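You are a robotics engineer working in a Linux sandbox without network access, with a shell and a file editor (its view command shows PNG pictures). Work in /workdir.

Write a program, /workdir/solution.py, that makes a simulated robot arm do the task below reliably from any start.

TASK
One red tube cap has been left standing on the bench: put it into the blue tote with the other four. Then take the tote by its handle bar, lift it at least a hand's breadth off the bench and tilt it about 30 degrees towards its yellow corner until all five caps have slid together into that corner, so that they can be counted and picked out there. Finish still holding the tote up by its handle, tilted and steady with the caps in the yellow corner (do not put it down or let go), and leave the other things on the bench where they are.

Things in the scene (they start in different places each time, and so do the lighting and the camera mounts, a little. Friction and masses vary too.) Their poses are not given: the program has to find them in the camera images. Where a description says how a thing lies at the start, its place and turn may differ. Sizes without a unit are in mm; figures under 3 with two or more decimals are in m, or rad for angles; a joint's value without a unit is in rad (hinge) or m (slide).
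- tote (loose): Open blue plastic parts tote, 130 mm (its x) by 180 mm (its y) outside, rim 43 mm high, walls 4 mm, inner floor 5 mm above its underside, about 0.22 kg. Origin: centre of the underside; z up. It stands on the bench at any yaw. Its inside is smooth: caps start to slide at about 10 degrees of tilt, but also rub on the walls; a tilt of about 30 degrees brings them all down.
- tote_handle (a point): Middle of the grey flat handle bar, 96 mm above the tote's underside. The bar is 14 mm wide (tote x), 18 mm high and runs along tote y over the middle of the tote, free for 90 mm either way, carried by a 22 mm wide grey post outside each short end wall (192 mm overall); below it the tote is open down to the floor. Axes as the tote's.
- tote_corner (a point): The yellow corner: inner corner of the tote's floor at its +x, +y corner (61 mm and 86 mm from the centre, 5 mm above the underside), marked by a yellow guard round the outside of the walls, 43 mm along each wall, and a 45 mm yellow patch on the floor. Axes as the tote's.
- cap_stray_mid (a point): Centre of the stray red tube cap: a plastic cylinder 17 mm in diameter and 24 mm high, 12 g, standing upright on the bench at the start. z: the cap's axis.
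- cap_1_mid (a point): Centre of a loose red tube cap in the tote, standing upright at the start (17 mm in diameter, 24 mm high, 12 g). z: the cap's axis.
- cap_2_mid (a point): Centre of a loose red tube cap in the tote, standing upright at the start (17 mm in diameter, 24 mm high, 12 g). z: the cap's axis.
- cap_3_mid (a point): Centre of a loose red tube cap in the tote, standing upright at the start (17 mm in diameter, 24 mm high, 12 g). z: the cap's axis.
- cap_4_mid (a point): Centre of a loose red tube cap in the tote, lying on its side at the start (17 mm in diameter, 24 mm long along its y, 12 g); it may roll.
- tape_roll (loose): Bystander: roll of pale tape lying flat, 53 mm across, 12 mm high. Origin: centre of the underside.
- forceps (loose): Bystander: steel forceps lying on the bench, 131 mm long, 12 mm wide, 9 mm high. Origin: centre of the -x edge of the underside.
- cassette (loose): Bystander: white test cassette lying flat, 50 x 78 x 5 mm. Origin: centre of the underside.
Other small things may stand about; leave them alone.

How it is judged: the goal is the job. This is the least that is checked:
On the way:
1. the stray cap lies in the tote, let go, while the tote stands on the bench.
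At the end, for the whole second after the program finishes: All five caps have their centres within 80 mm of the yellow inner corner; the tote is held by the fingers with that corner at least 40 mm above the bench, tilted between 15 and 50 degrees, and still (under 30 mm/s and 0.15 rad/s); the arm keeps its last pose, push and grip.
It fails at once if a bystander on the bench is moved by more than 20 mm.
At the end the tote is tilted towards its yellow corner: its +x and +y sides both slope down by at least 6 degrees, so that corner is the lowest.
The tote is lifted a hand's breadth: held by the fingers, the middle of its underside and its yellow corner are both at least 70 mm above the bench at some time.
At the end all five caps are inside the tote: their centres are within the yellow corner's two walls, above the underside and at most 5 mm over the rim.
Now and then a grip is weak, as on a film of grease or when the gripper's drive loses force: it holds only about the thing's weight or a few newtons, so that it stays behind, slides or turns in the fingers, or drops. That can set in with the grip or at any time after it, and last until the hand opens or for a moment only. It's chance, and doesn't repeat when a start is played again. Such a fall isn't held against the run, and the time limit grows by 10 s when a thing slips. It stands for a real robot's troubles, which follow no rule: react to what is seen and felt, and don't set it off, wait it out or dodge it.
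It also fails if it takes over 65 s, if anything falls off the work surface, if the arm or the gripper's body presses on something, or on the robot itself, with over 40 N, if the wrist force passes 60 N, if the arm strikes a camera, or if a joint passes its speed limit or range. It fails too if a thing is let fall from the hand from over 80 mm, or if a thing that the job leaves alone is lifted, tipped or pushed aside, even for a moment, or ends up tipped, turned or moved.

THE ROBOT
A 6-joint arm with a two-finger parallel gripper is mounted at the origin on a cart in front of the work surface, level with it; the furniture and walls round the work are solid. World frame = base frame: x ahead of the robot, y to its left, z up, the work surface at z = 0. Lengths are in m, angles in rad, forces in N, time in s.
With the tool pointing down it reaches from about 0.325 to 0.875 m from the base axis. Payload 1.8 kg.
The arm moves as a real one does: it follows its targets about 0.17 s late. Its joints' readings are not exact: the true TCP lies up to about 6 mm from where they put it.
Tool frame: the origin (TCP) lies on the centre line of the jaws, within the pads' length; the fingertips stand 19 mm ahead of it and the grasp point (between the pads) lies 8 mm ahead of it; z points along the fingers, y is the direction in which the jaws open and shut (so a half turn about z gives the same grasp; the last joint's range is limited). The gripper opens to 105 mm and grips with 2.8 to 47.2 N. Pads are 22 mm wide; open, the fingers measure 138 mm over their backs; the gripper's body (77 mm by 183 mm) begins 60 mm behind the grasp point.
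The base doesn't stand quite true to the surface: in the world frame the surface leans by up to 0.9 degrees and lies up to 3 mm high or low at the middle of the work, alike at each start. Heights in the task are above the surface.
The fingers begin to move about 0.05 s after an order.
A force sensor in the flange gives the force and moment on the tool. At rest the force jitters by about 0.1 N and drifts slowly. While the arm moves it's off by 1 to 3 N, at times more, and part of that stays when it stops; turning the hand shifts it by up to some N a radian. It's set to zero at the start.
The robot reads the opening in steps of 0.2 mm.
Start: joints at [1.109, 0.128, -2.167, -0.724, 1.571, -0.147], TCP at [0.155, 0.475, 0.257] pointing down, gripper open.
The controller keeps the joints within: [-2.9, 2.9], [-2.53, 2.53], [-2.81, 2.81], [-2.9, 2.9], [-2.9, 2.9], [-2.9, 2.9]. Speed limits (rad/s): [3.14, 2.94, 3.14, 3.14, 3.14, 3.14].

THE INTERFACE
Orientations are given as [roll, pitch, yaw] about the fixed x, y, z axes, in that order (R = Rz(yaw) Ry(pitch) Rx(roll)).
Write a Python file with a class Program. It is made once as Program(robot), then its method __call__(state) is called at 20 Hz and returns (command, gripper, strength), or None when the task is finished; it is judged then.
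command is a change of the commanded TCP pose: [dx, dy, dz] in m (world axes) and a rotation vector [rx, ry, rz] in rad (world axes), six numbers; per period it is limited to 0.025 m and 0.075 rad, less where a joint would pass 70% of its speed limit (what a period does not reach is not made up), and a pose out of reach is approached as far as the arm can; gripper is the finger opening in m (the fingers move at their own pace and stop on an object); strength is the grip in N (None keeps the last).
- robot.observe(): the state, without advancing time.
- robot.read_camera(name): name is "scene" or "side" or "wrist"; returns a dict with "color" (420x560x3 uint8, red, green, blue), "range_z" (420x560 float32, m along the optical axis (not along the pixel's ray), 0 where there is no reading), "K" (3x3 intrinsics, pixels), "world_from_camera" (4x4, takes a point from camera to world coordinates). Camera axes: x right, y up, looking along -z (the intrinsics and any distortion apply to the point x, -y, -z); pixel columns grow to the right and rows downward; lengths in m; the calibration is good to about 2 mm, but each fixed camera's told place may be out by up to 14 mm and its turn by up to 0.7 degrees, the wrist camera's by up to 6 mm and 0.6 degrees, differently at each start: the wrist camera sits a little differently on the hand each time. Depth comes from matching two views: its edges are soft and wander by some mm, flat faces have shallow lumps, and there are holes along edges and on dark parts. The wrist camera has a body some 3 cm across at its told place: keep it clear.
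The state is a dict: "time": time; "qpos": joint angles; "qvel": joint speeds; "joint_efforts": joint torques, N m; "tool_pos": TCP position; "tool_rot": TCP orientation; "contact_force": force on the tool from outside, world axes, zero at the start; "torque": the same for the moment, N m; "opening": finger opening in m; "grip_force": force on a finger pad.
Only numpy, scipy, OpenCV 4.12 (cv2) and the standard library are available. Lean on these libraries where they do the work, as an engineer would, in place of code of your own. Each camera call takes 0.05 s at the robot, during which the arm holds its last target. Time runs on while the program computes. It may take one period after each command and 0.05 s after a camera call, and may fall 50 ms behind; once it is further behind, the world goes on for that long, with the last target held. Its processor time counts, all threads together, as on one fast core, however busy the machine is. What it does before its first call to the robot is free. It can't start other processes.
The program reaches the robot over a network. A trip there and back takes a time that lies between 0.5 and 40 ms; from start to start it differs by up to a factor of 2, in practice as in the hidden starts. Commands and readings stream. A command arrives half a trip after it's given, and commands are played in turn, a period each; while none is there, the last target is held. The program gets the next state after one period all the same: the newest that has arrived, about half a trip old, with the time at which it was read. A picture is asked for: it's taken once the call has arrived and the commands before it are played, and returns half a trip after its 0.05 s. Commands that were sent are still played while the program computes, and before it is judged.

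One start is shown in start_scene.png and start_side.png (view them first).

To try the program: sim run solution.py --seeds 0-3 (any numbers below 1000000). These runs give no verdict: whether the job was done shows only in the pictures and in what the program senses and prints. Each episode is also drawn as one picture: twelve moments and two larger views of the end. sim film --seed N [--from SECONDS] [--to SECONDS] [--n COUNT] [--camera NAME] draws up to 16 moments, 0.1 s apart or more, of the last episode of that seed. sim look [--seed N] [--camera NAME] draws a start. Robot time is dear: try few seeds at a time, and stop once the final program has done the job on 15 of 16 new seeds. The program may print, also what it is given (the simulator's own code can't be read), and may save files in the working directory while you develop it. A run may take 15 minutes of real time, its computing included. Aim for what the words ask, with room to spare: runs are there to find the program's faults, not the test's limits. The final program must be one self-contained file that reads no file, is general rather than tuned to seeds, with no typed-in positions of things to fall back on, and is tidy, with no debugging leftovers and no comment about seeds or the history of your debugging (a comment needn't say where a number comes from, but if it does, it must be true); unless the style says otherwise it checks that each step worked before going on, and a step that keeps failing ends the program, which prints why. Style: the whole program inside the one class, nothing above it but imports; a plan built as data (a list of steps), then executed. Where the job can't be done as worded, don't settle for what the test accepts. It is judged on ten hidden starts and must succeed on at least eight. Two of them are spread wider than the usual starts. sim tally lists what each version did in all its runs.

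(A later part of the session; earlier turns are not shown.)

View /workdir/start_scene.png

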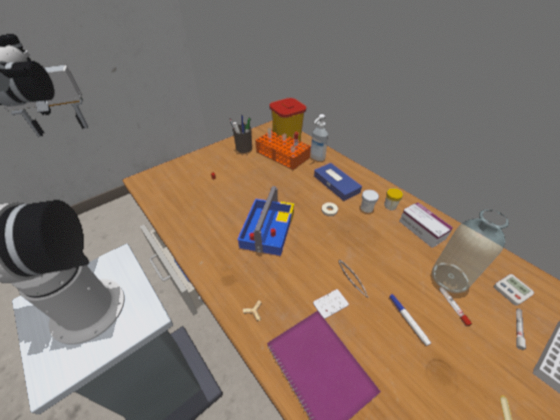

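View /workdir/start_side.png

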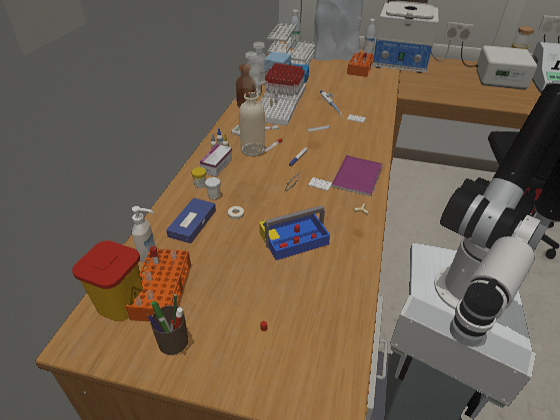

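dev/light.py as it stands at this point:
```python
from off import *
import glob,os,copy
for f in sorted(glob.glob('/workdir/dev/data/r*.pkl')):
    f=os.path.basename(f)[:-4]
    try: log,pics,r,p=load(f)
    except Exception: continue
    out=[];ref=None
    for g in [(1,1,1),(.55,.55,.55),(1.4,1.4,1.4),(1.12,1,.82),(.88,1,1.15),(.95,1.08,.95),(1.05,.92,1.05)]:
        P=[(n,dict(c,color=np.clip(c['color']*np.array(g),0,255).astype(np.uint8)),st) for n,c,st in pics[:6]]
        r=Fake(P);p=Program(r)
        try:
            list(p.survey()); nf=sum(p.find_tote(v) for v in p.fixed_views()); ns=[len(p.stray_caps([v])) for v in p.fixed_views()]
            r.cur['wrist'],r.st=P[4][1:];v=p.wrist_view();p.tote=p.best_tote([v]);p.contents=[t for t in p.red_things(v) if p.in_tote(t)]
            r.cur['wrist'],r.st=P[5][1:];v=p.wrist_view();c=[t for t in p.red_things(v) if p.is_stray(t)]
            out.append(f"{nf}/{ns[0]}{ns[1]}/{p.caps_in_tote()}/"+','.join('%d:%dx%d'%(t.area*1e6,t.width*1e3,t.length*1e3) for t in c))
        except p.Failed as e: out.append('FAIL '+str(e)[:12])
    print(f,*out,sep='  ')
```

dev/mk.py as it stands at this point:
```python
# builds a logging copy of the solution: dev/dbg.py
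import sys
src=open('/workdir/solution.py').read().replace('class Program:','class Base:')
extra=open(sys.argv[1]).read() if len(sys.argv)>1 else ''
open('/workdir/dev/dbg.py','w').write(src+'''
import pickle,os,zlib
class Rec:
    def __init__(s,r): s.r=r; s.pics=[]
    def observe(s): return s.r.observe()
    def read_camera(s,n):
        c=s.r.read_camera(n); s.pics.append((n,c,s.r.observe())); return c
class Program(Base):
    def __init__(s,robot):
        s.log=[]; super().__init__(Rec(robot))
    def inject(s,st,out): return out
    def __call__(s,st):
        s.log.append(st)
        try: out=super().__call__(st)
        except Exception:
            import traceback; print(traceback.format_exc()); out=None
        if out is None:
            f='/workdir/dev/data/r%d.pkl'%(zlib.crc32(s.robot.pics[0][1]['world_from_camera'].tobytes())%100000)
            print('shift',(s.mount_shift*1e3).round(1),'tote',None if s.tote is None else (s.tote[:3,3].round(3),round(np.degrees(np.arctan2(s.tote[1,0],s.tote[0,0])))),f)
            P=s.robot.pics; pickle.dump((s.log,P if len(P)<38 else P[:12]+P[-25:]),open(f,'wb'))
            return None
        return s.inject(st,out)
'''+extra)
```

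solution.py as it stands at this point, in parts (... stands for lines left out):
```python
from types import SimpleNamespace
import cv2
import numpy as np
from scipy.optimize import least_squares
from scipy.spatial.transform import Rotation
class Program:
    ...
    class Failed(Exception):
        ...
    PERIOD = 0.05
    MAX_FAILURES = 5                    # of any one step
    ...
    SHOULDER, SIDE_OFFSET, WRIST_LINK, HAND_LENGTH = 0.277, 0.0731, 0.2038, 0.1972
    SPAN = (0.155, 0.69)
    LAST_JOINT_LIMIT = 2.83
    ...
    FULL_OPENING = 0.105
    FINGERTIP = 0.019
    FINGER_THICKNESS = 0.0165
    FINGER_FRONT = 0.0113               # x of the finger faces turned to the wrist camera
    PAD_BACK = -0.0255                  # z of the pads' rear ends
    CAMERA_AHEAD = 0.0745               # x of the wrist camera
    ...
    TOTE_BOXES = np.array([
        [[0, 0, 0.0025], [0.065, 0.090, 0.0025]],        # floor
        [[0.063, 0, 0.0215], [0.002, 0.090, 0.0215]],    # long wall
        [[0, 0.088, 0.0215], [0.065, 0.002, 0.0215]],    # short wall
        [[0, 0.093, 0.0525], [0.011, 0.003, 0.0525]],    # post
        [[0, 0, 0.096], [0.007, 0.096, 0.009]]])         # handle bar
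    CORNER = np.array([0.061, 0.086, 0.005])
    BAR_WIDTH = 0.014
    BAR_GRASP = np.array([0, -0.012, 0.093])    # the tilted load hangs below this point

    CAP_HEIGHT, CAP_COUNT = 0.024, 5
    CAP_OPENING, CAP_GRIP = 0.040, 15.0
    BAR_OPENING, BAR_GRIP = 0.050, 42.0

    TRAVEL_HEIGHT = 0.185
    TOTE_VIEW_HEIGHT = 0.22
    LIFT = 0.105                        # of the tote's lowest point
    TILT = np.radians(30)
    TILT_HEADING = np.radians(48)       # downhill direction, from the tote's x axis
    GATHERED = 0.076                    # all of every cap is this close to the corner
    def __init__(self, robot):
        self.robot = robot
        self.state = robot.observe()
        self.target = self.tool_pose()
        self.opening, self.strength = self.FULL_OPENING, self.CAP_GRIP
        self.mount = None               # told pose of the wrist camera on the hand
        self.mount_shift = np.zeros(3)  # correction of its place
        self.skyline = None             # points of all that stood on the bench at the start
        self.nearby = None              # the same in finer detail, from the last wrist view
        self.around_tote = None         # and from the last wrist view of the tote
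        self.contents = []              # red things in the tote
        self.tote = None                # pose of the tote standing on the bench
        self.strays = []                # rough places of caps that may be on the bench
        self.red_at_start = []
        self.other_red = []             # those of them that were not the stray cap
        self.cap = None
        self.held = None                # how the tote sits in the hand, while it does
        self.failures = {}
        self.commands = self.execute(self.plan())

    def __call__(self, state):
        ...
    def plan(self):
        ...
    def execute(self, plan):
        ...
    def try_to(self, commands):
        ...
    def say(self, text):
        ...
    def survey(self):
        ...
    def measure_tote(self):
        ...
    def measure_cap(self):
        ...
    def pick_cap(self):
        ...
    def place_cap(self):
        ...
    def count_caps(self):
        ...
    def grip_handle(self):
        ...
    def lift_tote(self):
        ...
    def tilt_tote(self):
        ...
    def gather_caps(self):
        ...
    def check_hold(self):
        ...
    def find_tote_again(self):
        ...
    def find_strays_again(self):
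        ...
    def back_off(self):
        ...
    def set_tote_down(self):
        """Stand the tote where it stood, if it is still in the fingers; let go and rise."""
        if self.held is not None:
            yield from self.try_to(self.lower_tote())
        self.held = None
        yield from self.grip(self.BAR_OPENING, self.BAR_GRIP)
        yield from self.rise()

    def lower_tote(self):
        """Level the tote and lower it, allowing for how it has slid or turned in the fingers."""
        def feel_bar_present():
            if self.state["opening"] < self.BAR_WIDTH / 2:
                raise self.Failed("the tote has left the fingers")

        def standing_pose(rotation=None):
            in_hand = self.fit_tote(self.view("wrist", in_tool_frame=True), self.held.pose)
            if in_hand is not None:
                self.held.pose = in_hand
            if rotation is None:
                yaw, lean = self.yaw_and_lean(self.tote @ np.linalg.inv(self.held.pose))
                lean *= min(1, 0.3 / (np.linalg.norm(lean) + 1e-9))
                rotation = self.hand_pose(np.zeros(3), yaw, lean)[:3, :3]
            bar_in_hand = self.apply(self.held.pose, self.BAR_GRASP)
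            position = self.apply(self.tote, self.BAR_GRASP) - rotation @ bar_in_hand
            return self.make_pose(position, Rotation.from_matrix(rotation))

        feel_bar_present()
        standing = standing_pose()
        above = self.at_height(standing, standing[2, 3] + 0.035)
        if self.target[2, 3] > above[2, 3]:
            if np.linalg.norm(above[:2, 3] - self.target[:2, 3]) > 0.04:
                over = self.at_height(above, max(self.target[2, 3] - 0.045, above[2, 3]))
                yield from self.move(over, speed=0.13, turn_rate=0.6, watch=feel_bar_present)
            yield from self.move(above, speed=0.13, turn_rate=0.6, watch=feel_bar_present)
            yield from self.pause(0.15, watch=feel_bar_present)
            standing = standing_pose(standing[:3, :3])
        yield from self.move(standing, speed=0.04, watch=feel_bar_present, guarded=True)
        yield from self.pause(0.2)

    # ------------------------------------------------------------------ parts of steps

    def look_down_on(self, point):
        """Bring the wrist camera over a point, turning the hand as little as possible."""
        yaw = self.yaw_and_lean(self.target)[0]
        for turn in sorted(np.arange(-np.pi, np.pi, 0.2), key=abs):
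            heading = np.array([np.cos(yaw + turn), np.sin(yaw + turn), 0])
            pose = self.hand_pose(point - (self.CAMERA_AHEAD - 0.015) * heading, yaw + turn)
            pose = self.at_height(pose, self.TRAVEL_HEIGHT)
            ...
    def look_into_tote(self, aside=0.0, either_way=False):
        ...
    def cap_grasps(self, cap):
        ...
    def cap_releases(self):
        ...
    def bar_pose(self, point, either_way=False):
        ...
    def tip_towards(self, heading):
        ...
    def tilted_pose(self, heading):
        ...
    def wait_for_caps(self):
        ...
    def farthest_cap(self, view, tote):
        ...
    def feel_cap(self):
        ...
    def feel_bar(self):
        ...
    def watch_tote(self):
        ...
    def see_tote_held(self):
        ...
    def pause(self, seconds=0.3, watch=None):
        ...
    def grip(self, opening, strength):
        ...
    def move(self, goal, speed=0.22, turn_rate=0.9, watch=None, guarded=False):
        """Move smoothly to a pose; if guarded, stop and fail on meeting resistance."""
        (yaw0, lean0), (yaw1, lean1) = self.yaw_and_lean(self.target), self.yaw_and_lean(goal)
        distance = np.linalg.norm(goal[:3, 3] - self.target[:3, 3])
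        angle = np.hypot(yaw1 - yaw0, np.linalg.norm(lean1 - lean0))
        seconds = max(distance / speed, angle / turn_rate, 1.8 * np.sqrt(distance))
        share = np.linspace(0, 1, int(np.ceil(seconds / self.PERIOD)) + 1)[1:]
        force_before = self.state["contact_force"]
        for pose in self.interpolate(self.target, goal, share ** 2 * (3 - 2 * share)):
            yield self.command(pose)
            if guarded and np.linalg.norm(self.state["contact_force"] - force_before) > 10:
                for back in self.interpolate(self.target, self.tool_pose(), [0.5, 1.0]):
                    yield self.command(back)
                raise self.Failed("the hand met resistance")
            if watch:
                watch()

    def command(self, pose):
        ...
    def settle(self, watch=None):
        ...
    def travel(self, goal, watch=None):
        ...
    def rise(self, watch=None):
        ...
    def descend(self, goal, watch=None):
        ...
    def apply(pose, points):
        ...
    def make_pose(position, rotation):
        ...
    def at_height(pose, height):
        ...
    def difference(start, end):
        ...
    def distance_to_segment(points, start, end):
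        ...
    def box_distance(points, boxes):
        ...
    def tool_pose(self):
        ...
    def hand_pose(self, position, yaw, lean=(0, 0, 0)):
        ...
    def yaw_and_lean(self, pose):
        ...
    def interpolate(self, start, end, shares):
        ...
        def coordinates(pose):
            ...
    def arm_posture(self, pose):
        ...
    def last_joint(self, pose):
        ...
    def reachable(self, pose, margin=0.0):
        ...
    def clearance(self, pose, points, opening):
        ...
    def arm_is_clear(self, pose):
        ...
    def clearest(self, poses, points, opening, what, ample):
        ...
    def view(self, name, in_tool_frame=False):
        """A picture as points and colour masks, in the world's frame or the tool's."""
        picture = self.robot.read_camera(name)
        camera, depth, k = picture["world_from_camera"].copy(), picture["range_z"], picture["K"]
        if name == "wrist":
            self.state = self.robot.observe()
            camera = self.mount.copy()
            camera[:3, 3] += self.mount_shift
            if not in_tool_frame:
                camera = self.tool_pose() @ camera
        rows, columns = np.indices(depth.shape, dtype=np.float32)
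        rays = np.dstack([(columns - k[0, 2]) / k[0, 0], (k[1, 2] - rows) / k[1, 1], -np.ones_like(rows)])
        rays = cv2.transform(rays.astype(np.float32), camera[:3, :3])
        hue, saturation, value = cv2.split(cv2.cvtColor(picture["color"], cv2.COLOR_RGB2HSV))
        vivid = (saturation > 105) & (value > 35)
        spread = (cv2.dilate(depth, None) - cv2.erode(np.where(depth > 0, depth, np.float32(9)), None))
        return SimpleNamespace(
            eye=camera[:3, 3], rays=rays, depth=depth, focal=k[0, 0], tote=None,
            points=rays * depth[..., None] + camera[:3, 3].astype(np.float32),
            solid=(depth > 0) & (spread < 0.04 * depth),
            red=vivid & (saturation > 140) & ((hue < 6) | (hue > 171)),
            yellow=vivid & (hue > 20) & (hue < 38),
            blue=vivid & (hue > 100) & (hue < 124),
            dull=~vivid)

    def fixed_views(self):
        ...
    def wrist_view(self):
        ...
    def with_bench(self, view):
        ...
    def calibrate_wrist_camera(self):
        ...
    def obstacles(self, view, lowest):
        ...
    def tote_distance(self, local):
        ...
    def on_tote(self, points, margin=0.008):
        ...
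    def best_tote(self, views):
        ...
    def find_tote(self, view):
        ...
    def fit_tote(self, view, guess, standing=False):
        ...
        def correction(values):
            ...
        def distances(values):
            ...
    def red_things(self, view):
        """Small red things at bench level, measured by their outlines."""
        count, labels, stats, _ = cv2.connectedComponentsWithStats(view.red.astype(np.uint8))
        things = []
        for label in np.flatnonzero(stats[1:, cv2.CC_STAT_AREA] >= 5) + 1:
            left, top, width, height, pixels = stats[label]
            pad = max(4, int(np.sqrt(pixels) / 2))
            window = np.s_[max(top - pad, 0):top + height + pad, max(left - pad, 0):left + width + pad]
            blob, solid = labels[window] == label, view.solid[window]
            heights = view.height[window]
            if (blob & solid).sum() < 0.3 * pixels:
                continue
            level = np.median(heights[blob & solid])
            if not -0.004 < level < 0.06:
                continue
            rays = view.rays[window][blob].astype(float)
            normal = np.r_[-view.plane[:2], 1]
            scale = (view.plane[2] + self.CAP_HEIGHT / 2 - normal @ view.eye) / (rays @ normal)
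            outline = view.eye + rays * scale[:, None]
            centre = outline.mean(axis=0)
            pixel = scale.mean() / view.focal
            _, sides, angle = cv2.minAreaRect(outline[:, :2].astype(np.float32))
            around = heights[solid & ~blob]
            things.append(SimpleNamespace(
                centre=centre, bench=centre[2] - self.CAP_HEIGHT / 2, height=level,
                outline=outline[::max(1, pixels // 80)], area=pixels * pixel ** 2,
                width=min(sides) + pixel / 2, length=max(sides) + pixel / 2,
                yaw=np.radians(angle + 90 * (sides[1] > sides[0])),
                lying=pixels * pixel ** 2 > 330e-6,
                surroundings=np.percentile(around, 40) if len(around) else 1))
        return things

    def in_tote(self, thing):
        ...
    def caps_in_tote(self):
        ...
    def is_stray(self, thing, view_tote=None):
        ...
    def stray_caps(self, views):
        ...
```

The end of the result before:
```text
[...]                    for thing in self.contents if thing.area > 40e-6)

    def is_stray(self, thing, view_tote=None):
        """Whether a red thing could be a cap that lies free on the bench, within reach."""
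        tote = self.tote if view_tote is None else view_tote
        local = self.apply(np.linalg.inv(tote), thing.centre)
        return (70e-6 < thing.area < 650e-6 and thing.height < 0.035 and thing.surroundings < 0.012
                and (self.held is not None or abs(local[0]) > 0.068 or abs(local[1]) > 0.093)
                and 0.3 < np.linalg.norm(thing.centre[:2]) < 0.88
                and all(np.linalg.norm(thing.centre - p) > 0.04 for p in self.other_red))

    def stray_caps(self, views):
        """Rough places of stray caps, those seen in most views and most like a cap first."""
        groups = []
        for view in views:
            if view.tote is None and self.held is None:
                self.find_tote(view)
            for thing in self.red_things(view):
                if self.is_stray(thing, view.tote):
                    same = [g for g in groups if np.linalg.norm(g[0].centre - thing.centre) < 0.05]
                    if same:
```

```bash
cd /workdir; python3 - <<'E'
s=open('solution.py').read()
def rep(a,b,n=1):
    global s
    assert s.count(a)==n,a
    s=s.replace(a,b)
rep('''        spread = (cv2.dilate(depth, None) - cv2.erode(np.where(depth > 0, depth, np.float32(9)), None))
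''','''        wood = np.bincount(hue[vivid], minlength=24)[10:24].argmax() + 10   # shifts with the light
        spread = cv2.dilate(depth, None) - cv2.erode(np.where(depth > 0, depth, np.float32(9)), None)
''')
rep("(hue < 6)","(hue < wood - 9)")
rep("(hue > 20)","(hue > wood + 5)")
rep("(hue > 100) & (hue < 124)","(hue > 92) & (hue < 124)")
rep("count, labels, stats, _ = cv2.connectedComponentsWithStats(view.red","_, labels, stats, _ = cv2.connectedComponentsWithStats(view.red")
rep("stats[1:, cv2.CC_STAT_AREA] >= 5) + 1:\n            left","stats[1:, cv2.CC_STAT_AREA] >= 5) + 1:\n            left")
open('solution.py','w').write(s)
E
python3 dev/light.py
```

```text
r20525  2/11/4/220:15x15  2/11/4/219:15x15  2/11/4/220:15x15  2/10/4/216:15x15  2/11/4/223:15x16  2/11/4/227:16x16  2/00/4/207:15x15
r29365  2/11/4/217:15x16  2/11/4/217:15x16  2/11/4/217:15x16  2/11/4/215:15x16  2/11/4/228:15x16  2/21/4/226:15x16  2/10/4/203:15x15
r31781  2/11/4/217:15x15  2/11/4/217:15x15  2/11/4/217:15x15  2/11/4/210:15x15  2/11/4/228:15x17  2/31/4/229:15x17  2/11/4/192:15x15
r67452  2/11/4/214:15x16  2/11/4/206:15x16  2/11/4/214:15x16  2/11/4/192:15x15  2/11/4/226:16x17  2/21/4/224:15x17  2/11/4/
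r69540  2/11/4/231:16x16  2/11/4/236:16x16  2/11/4/231:16x16  2/10/4/223:16x16  2/11/4/239:16x16  2/11/4/239:16x16  2/10/4/204:15x16
r70697  2/11/4/223:15x16  2/11/4/221:15x16  2/11/4/222:15x16  2/10/4/211:15x16  2/11/4/228:16x16  2/11/4/230:16x16  2/10/4/204:15x16
r74713  2/11/4/211:15x15  2/11/4/210:15x15  2/11/4/211:15x15  2/13/4/202:15x15  2/11/4/218:15x15  2/11/4/222:15x16  2/00/4/174:14x15
r75417  2/11/4/223:15x16  2/11/4/224:15x16  2/11/4/223:15x16  2/11/4/215:15x16  2/11/4/228:15x16  2/31/4/234:16x16  2/10/4/210:15x15
r80989  2/11/4/222:16x16  2/11/4/228:16x16  2/11/4/228:16x16  2/11/4/220:16x16  2/11/4/236:16x16  2/21/4/231:16x16  2/11/4/201:15x16
```

```bash
cd /workdir; sed -i 's/(hue < wood - 9)/(hue < max(6, wood - 10))/' solution.py; python3 dev/light.py; sim run solution.py --seeds 100-105 | grep -v ': done'
```

```text
r20525  2/11/4/221:15x16  2/11/4/221:15x16  2/11/4/221:15x16  2/11/4/220:15x16  2/11/4/221:15x16  2/11/4/223:15x16  2/11/4/231:16x16
r29365  2/11/4/217:15x16  2/11/4/217:15x16  2/11/4/217:15x16  2/11/4/215:15x16  2/11/4/224:15x16  2/11/4/223:15x16  2/11/4/224:15x16
r31781  2/11/4/217:15x15  2/11/4/217:15x15  2/11/4/217:15x15  2/11/4/215:15x15  2/11/4/224:15x16  2/11/4/225:16x16  2/11/4/227:15x17
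r67452  2/11/4/214:15x16  2/11/4/215:15x16  2/11/4/214:15x16  2/11/4/210:15x16  2/11/4/222:15x16  2/11/4/221:15x16  2/11/4/230:16x17
r69540  2/11/4/231:16x16  2/11/4/231:16x16  2/11/4/231:16x16  2/11/4/223:16x16  2/11/4/238:16x16  2/11/4/236:16x16  2/11/4/242:16x17
r70697  2/11/4/223:15x16  2/11/4/221:15x16  2/11/4/222:15x16  2/11/4/219:15x16  2/11/4/226:15x16  2/11/4/227:15x16  2/11/4/230:16x16
r74713  2/11/4/211:15x15  2/11/4/210:15x15  2/11/4/211:15x15  2/14/4/208:15x15  2/11/4/217:15x15  2/11/4/218:15x15  2/11/4/221:15x16
r75417  2/11/4/223:15x16  2/11/4/224:15x16  2/11/4/223:15x16  2/11/4/223:15x16  2/11/4/227:15x16  2/11/4/230:16x16  2/11/4/230:16x16
r80989  2/11/4/222:16x16  2/11/4/223:16x16  2/11/4/222:16x16  2/11/4/220:16x16  2/11/4/230:16x16  2/11/4/228:16x16  2/11/4/235:16x16
seed 100: ran (27.03 s)
  peaks (forces smoothed over 0.04 s; joint_speed as a share of its limit): {'wrist_N': 3.2, 'joint_speed': 0.53}
  printed:
      4.4 s  4 caps in the tote
     25.4 s  the caps reach 52 mm from the corner
     25.7 s  tilt 28 deg (x 18, y 21), corner 113 mm up
seed 101: ran (25.93 s)
  peaks (forces smoothed over 0.04 s; joint_speed as a share of its limit): {'wrist_N': 3.79, 'joint_speed': 0.41}
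  printed:
      3.6 s  4 caps in the tote
     24.3 s  the caps reach 51 mm from the corner
     24.6 s  tilt 30 deg (x 20, y 22), corner 113 mm up
seed 102: ran (25.87 s)
  peaks (forces smoothed over 0.04 s; joint_speed as a share of its limit): {'wrist_N': 3.31, 'joint_speed': 0.44}
  printed:
      3.2 s  4 caps in the tote
     24.2 s  the caps reach 51 mm from the corner
     24.6 s  tilt 30 deg (x 19, y 22), corner 114 mm up
seed 103: ran (31.82 s)
  peaks (forces smoothed over 0.04 s; joint_speed as a share of its limit): {'wrist_N': 42.92, 'joint_speed': 0.44}
  printed:
      3.2 s  4 caps in the tote
     20.4 s  lift tote: the tote has slipped in the fingers
     21.2 s  while recovering: the hand met resistance
     30.2 s  the caps reach 56 mm from the corner
     30.5 s  tilt 30 deg (x 20, y 22), corner 113 mm up
seed 104: ran (26.23 s)
  peaks (forces smoothed over 0.04 s; joint_speed as a share of its limit): {'wrist_N': 3.37, 'joint_speed': 0.42}
  printed:
      2.9 s  4 caps in the tote
     24.6 s  the caps reach 53 mm from the corner
     24.9 s  tilt 29 deg (x 18, y 22), corner 113 mm up
seed 105: ran (25.68 s)
  peaks (forces smoothed over 0.04 s; joint_speed as a share of its limit): {'wrist_N': 3.51, 'joint_speed': 0.46}
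  printed:
      2.9 s  4 caps in the tote
     24.0 s  the caps reach 50 mm from the corner
     24.4 s  tilt 30 deg (x 19, y 23), corner 114 mm up
seed 100 drawn, picture: /workdir/pics/film_30_100.png
seed 101 drawn, picture: /workdir/pics/film_30_101.png
seed 102 drawn, picture: /workdir/pics/film_30_102.png
seed 103 drawn, picture: /workdir/pics/film_30_103.png
seed 104 drawn, picture: /workdir/pics/film_30_104.png
seed 105 drawn, picture: /workdir/pics/film_30_105.png
6 run
```

```bash
cd /workdir; sim film --seed 103 --from 19.4 --to 22 --n 16 --camera wrist
```

View /workdir/pics/part_5_103.png

```text
picture: /workdir/pics/part_5_103.png
```

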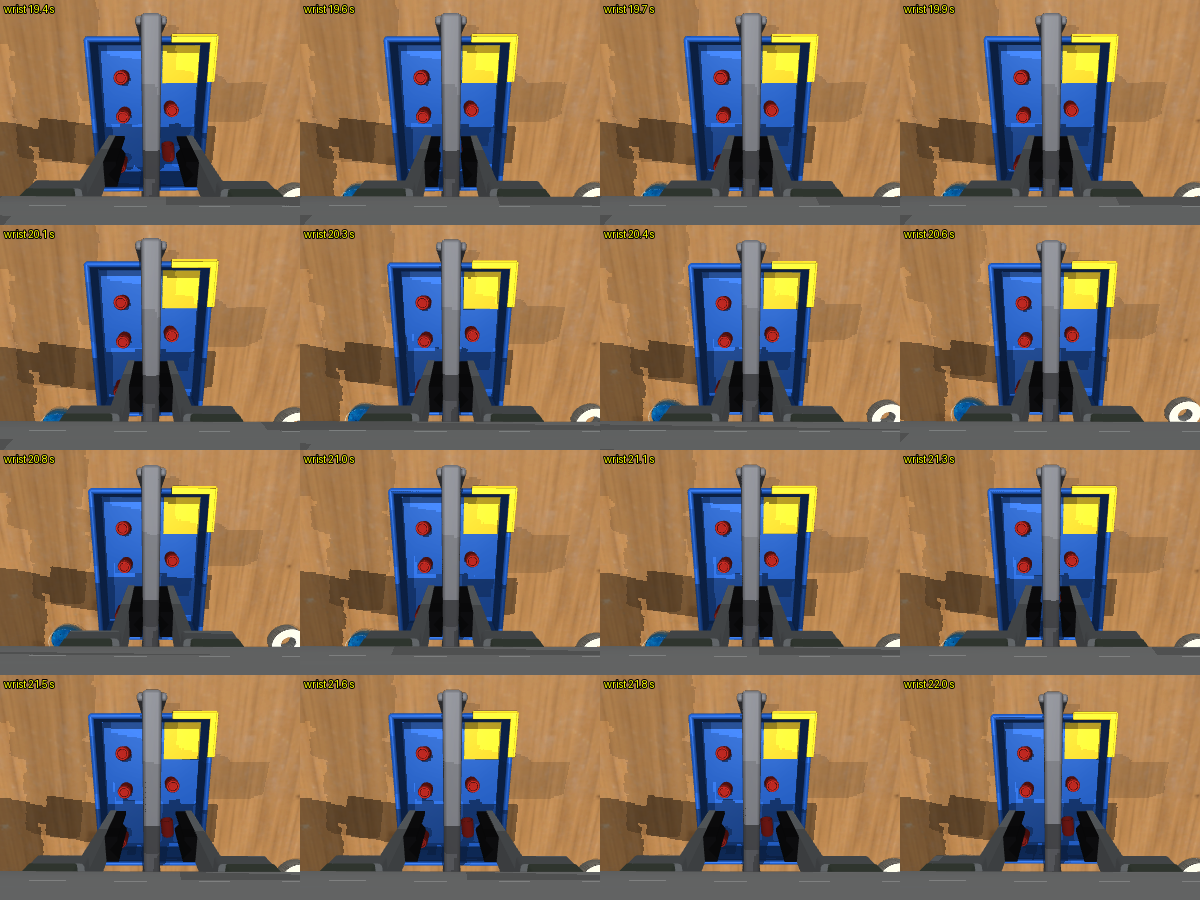

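```bash
cd /workdir; python3 - <<'E'
s=open('solution.py').read()
i=s.index('        feel_bar_present()\n        standing = standing_pose()'); j=s.index('    # ------------------------------------------------------------------ parts')
s=s[:i]+'''        feel_bar_present()
        standing = standing_pose()
        if np.linalg.norm(standing[:2, 3] - self.target[:2, 3]) > 0.04:
            over = self.at_height(standing, max(self.target[2, 3] - 0.045, standing[2, 3] + 0.04))
            yield from self.move(over, speed=0.13, turn_rate=0.6, watch=feel_bar_present)
        # It may still be sliding, so it is measured anew before each stretch. The grip is
        # eased for the last, so that the bar gives way in the pads if the tote lands early.
        for gap, speed, strength in ((0.04, 0.13, self.BAR_GRIP), (0.014, 0.05, self.BAR_GRIP),
                                     (0.002, 0.02, self.EASED_GRIP)):
            self.strength = strength
            if self.target[2, 3] > standing[2, 3] + gap:
                yield from self.move(self.at_height(standing, standing[2, 3] + gap), speed=speed,
                                     turn_rate=0.6, watch=feel_bar_present, guarded=True)
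            yield from self.pause(0.15, watch=feel_bar_present)
            standing = standing_pose(standing[:3, :3])

'''+s[j:]
s=s.replace("    BAR_OPENING, BAR_GRIP = 0.050, 42.0","    BAR_OPENING, BAR_GRIP, EASED_GRIP = 0.050, 42.0, 10.0")
s=s.replace("- force_before) > 10:","- force_before) > 8:")
s=s.replace("""        self.held = None
        yield from self.grip(self.BAR_OPENING, self.BAR_GRIP)""","""        self.held = None
        yield from self.grip(self.BAR_OPENING, self.EASED_GRIP)""")
open('solution.py','w').write(s)
E
cat > dev/inj.py <<'E'
    def say(s,t):
        super().say(t)
        if t.endswith('done'): s.__dict__.setdefault('marks',{}).setdefault(t.split(':')[0],s.state['time'])
    def inject(s,st,out):
        m=s.__dict__.get('marks',{}); t=st['time']
        if 'lift tote' in m and 1.5<t-m['lift tote']<1.8: return out[0],out[1],2.8
        if 'pick cap' in m and 1.0<t-m['pick cap']<1.2: return out[0],0.04,out[2]
        return out
E
python3 dev/mk.py dev/inj.py; sim run dev/dbg.py --seeds 2,103
```

```text
seed 2: ran (46.53 s, 0.11 s of it while the program computed)
  peaks (forces smoothed over 0.04 s; joint_speed as a share of its limit): {'wrist_N': 4.24, 'joint_speed': 0.49}
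  printed:
      0.3 s  survey: done
      2.5 s  4 caps in the tote
      2.5 s  measure tote: done
      4.3 s  measure cap: done
      8.8 s  pick cap: done
     10.1 s  place cap: the cap is not between the fingers
     12.5 s  count caps: only 4 caps seen in the tote
     14.8 s  measure cap: done
     20.1 s  pick cap: done
     24.9 s  place cap: done
     27.0 s  count caps: done
     29.8 s  grip handle: done
     31.5 s  lift tote: done
     33.1 s  tilt tote: the grip has lost its force
     37.9 s  count caps: done
     40.6 s  grip handle: done
     42.4 s  lift tote: done
     44.5 s  tilt tote: done
     44.8 s  the caps reach 73 mm from the corner
     44.8 s  gather caps: done
     45.2 s  tilt 30 deg (x 18, y 22), corner 114 mm up
     45.2 s  check hold: done
    shift [5.2 1.1 0.6] tote (array([ 0.48 ,  0.227, -0.009]), -96) /workdir/dev/data/r75417.pkl
seed 103: ran (30.27 s, 0.1 s of it while the program computed)
  peaks (forces smoothed over 0.04 s; joint_speed as a share of its limit): {'wrist_N': 1.35, 'joint_speed': 0.44}
  printed:
      0.3 s  survey: done
      3.2 s  4 caps in the tote
      3.2 s  measure tote: done
      4.8 s  measure cap: done
      9.8 s  pick cap: done
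     11.0 s  place cap: the cap is not between the fingers
     15.6 s  count caps: only 4 caps seen in the tote
     15.9 s  measure cap: no red cap seen on the bench
     18.9 s  count caps: only 4 caps seen in the tote
     19.2 s  measure cap: no red cap seen on the bench
     22.1 s  count caps: only 4 caps seen in the tote
     22.4 s  measure cap: no red cap seen on the bench
     25.4 s  count caps: only 4 caps seen in the tote
     25.7 s  measure cap: no red cap seen on the bench
     28.6 s  count caps: only 4 caps seen in the tote
     29.0 s  giving up: 'count caps' failed 5 times
    shift [ 3.3 -0.9  0.5] tote (array([ 0.499,  0.008, -0.007]), 1) /workdir/dev/data/r3296.pkl
seed 2 drawn, picture: /workdir/pics/film_32_2.png
seed 103 drawn, picture: /workdir/pics/film_32_103.png
2 run
```

View /workdir/pics/film_32_103.png

View /workdir/pics/film_32_2.png

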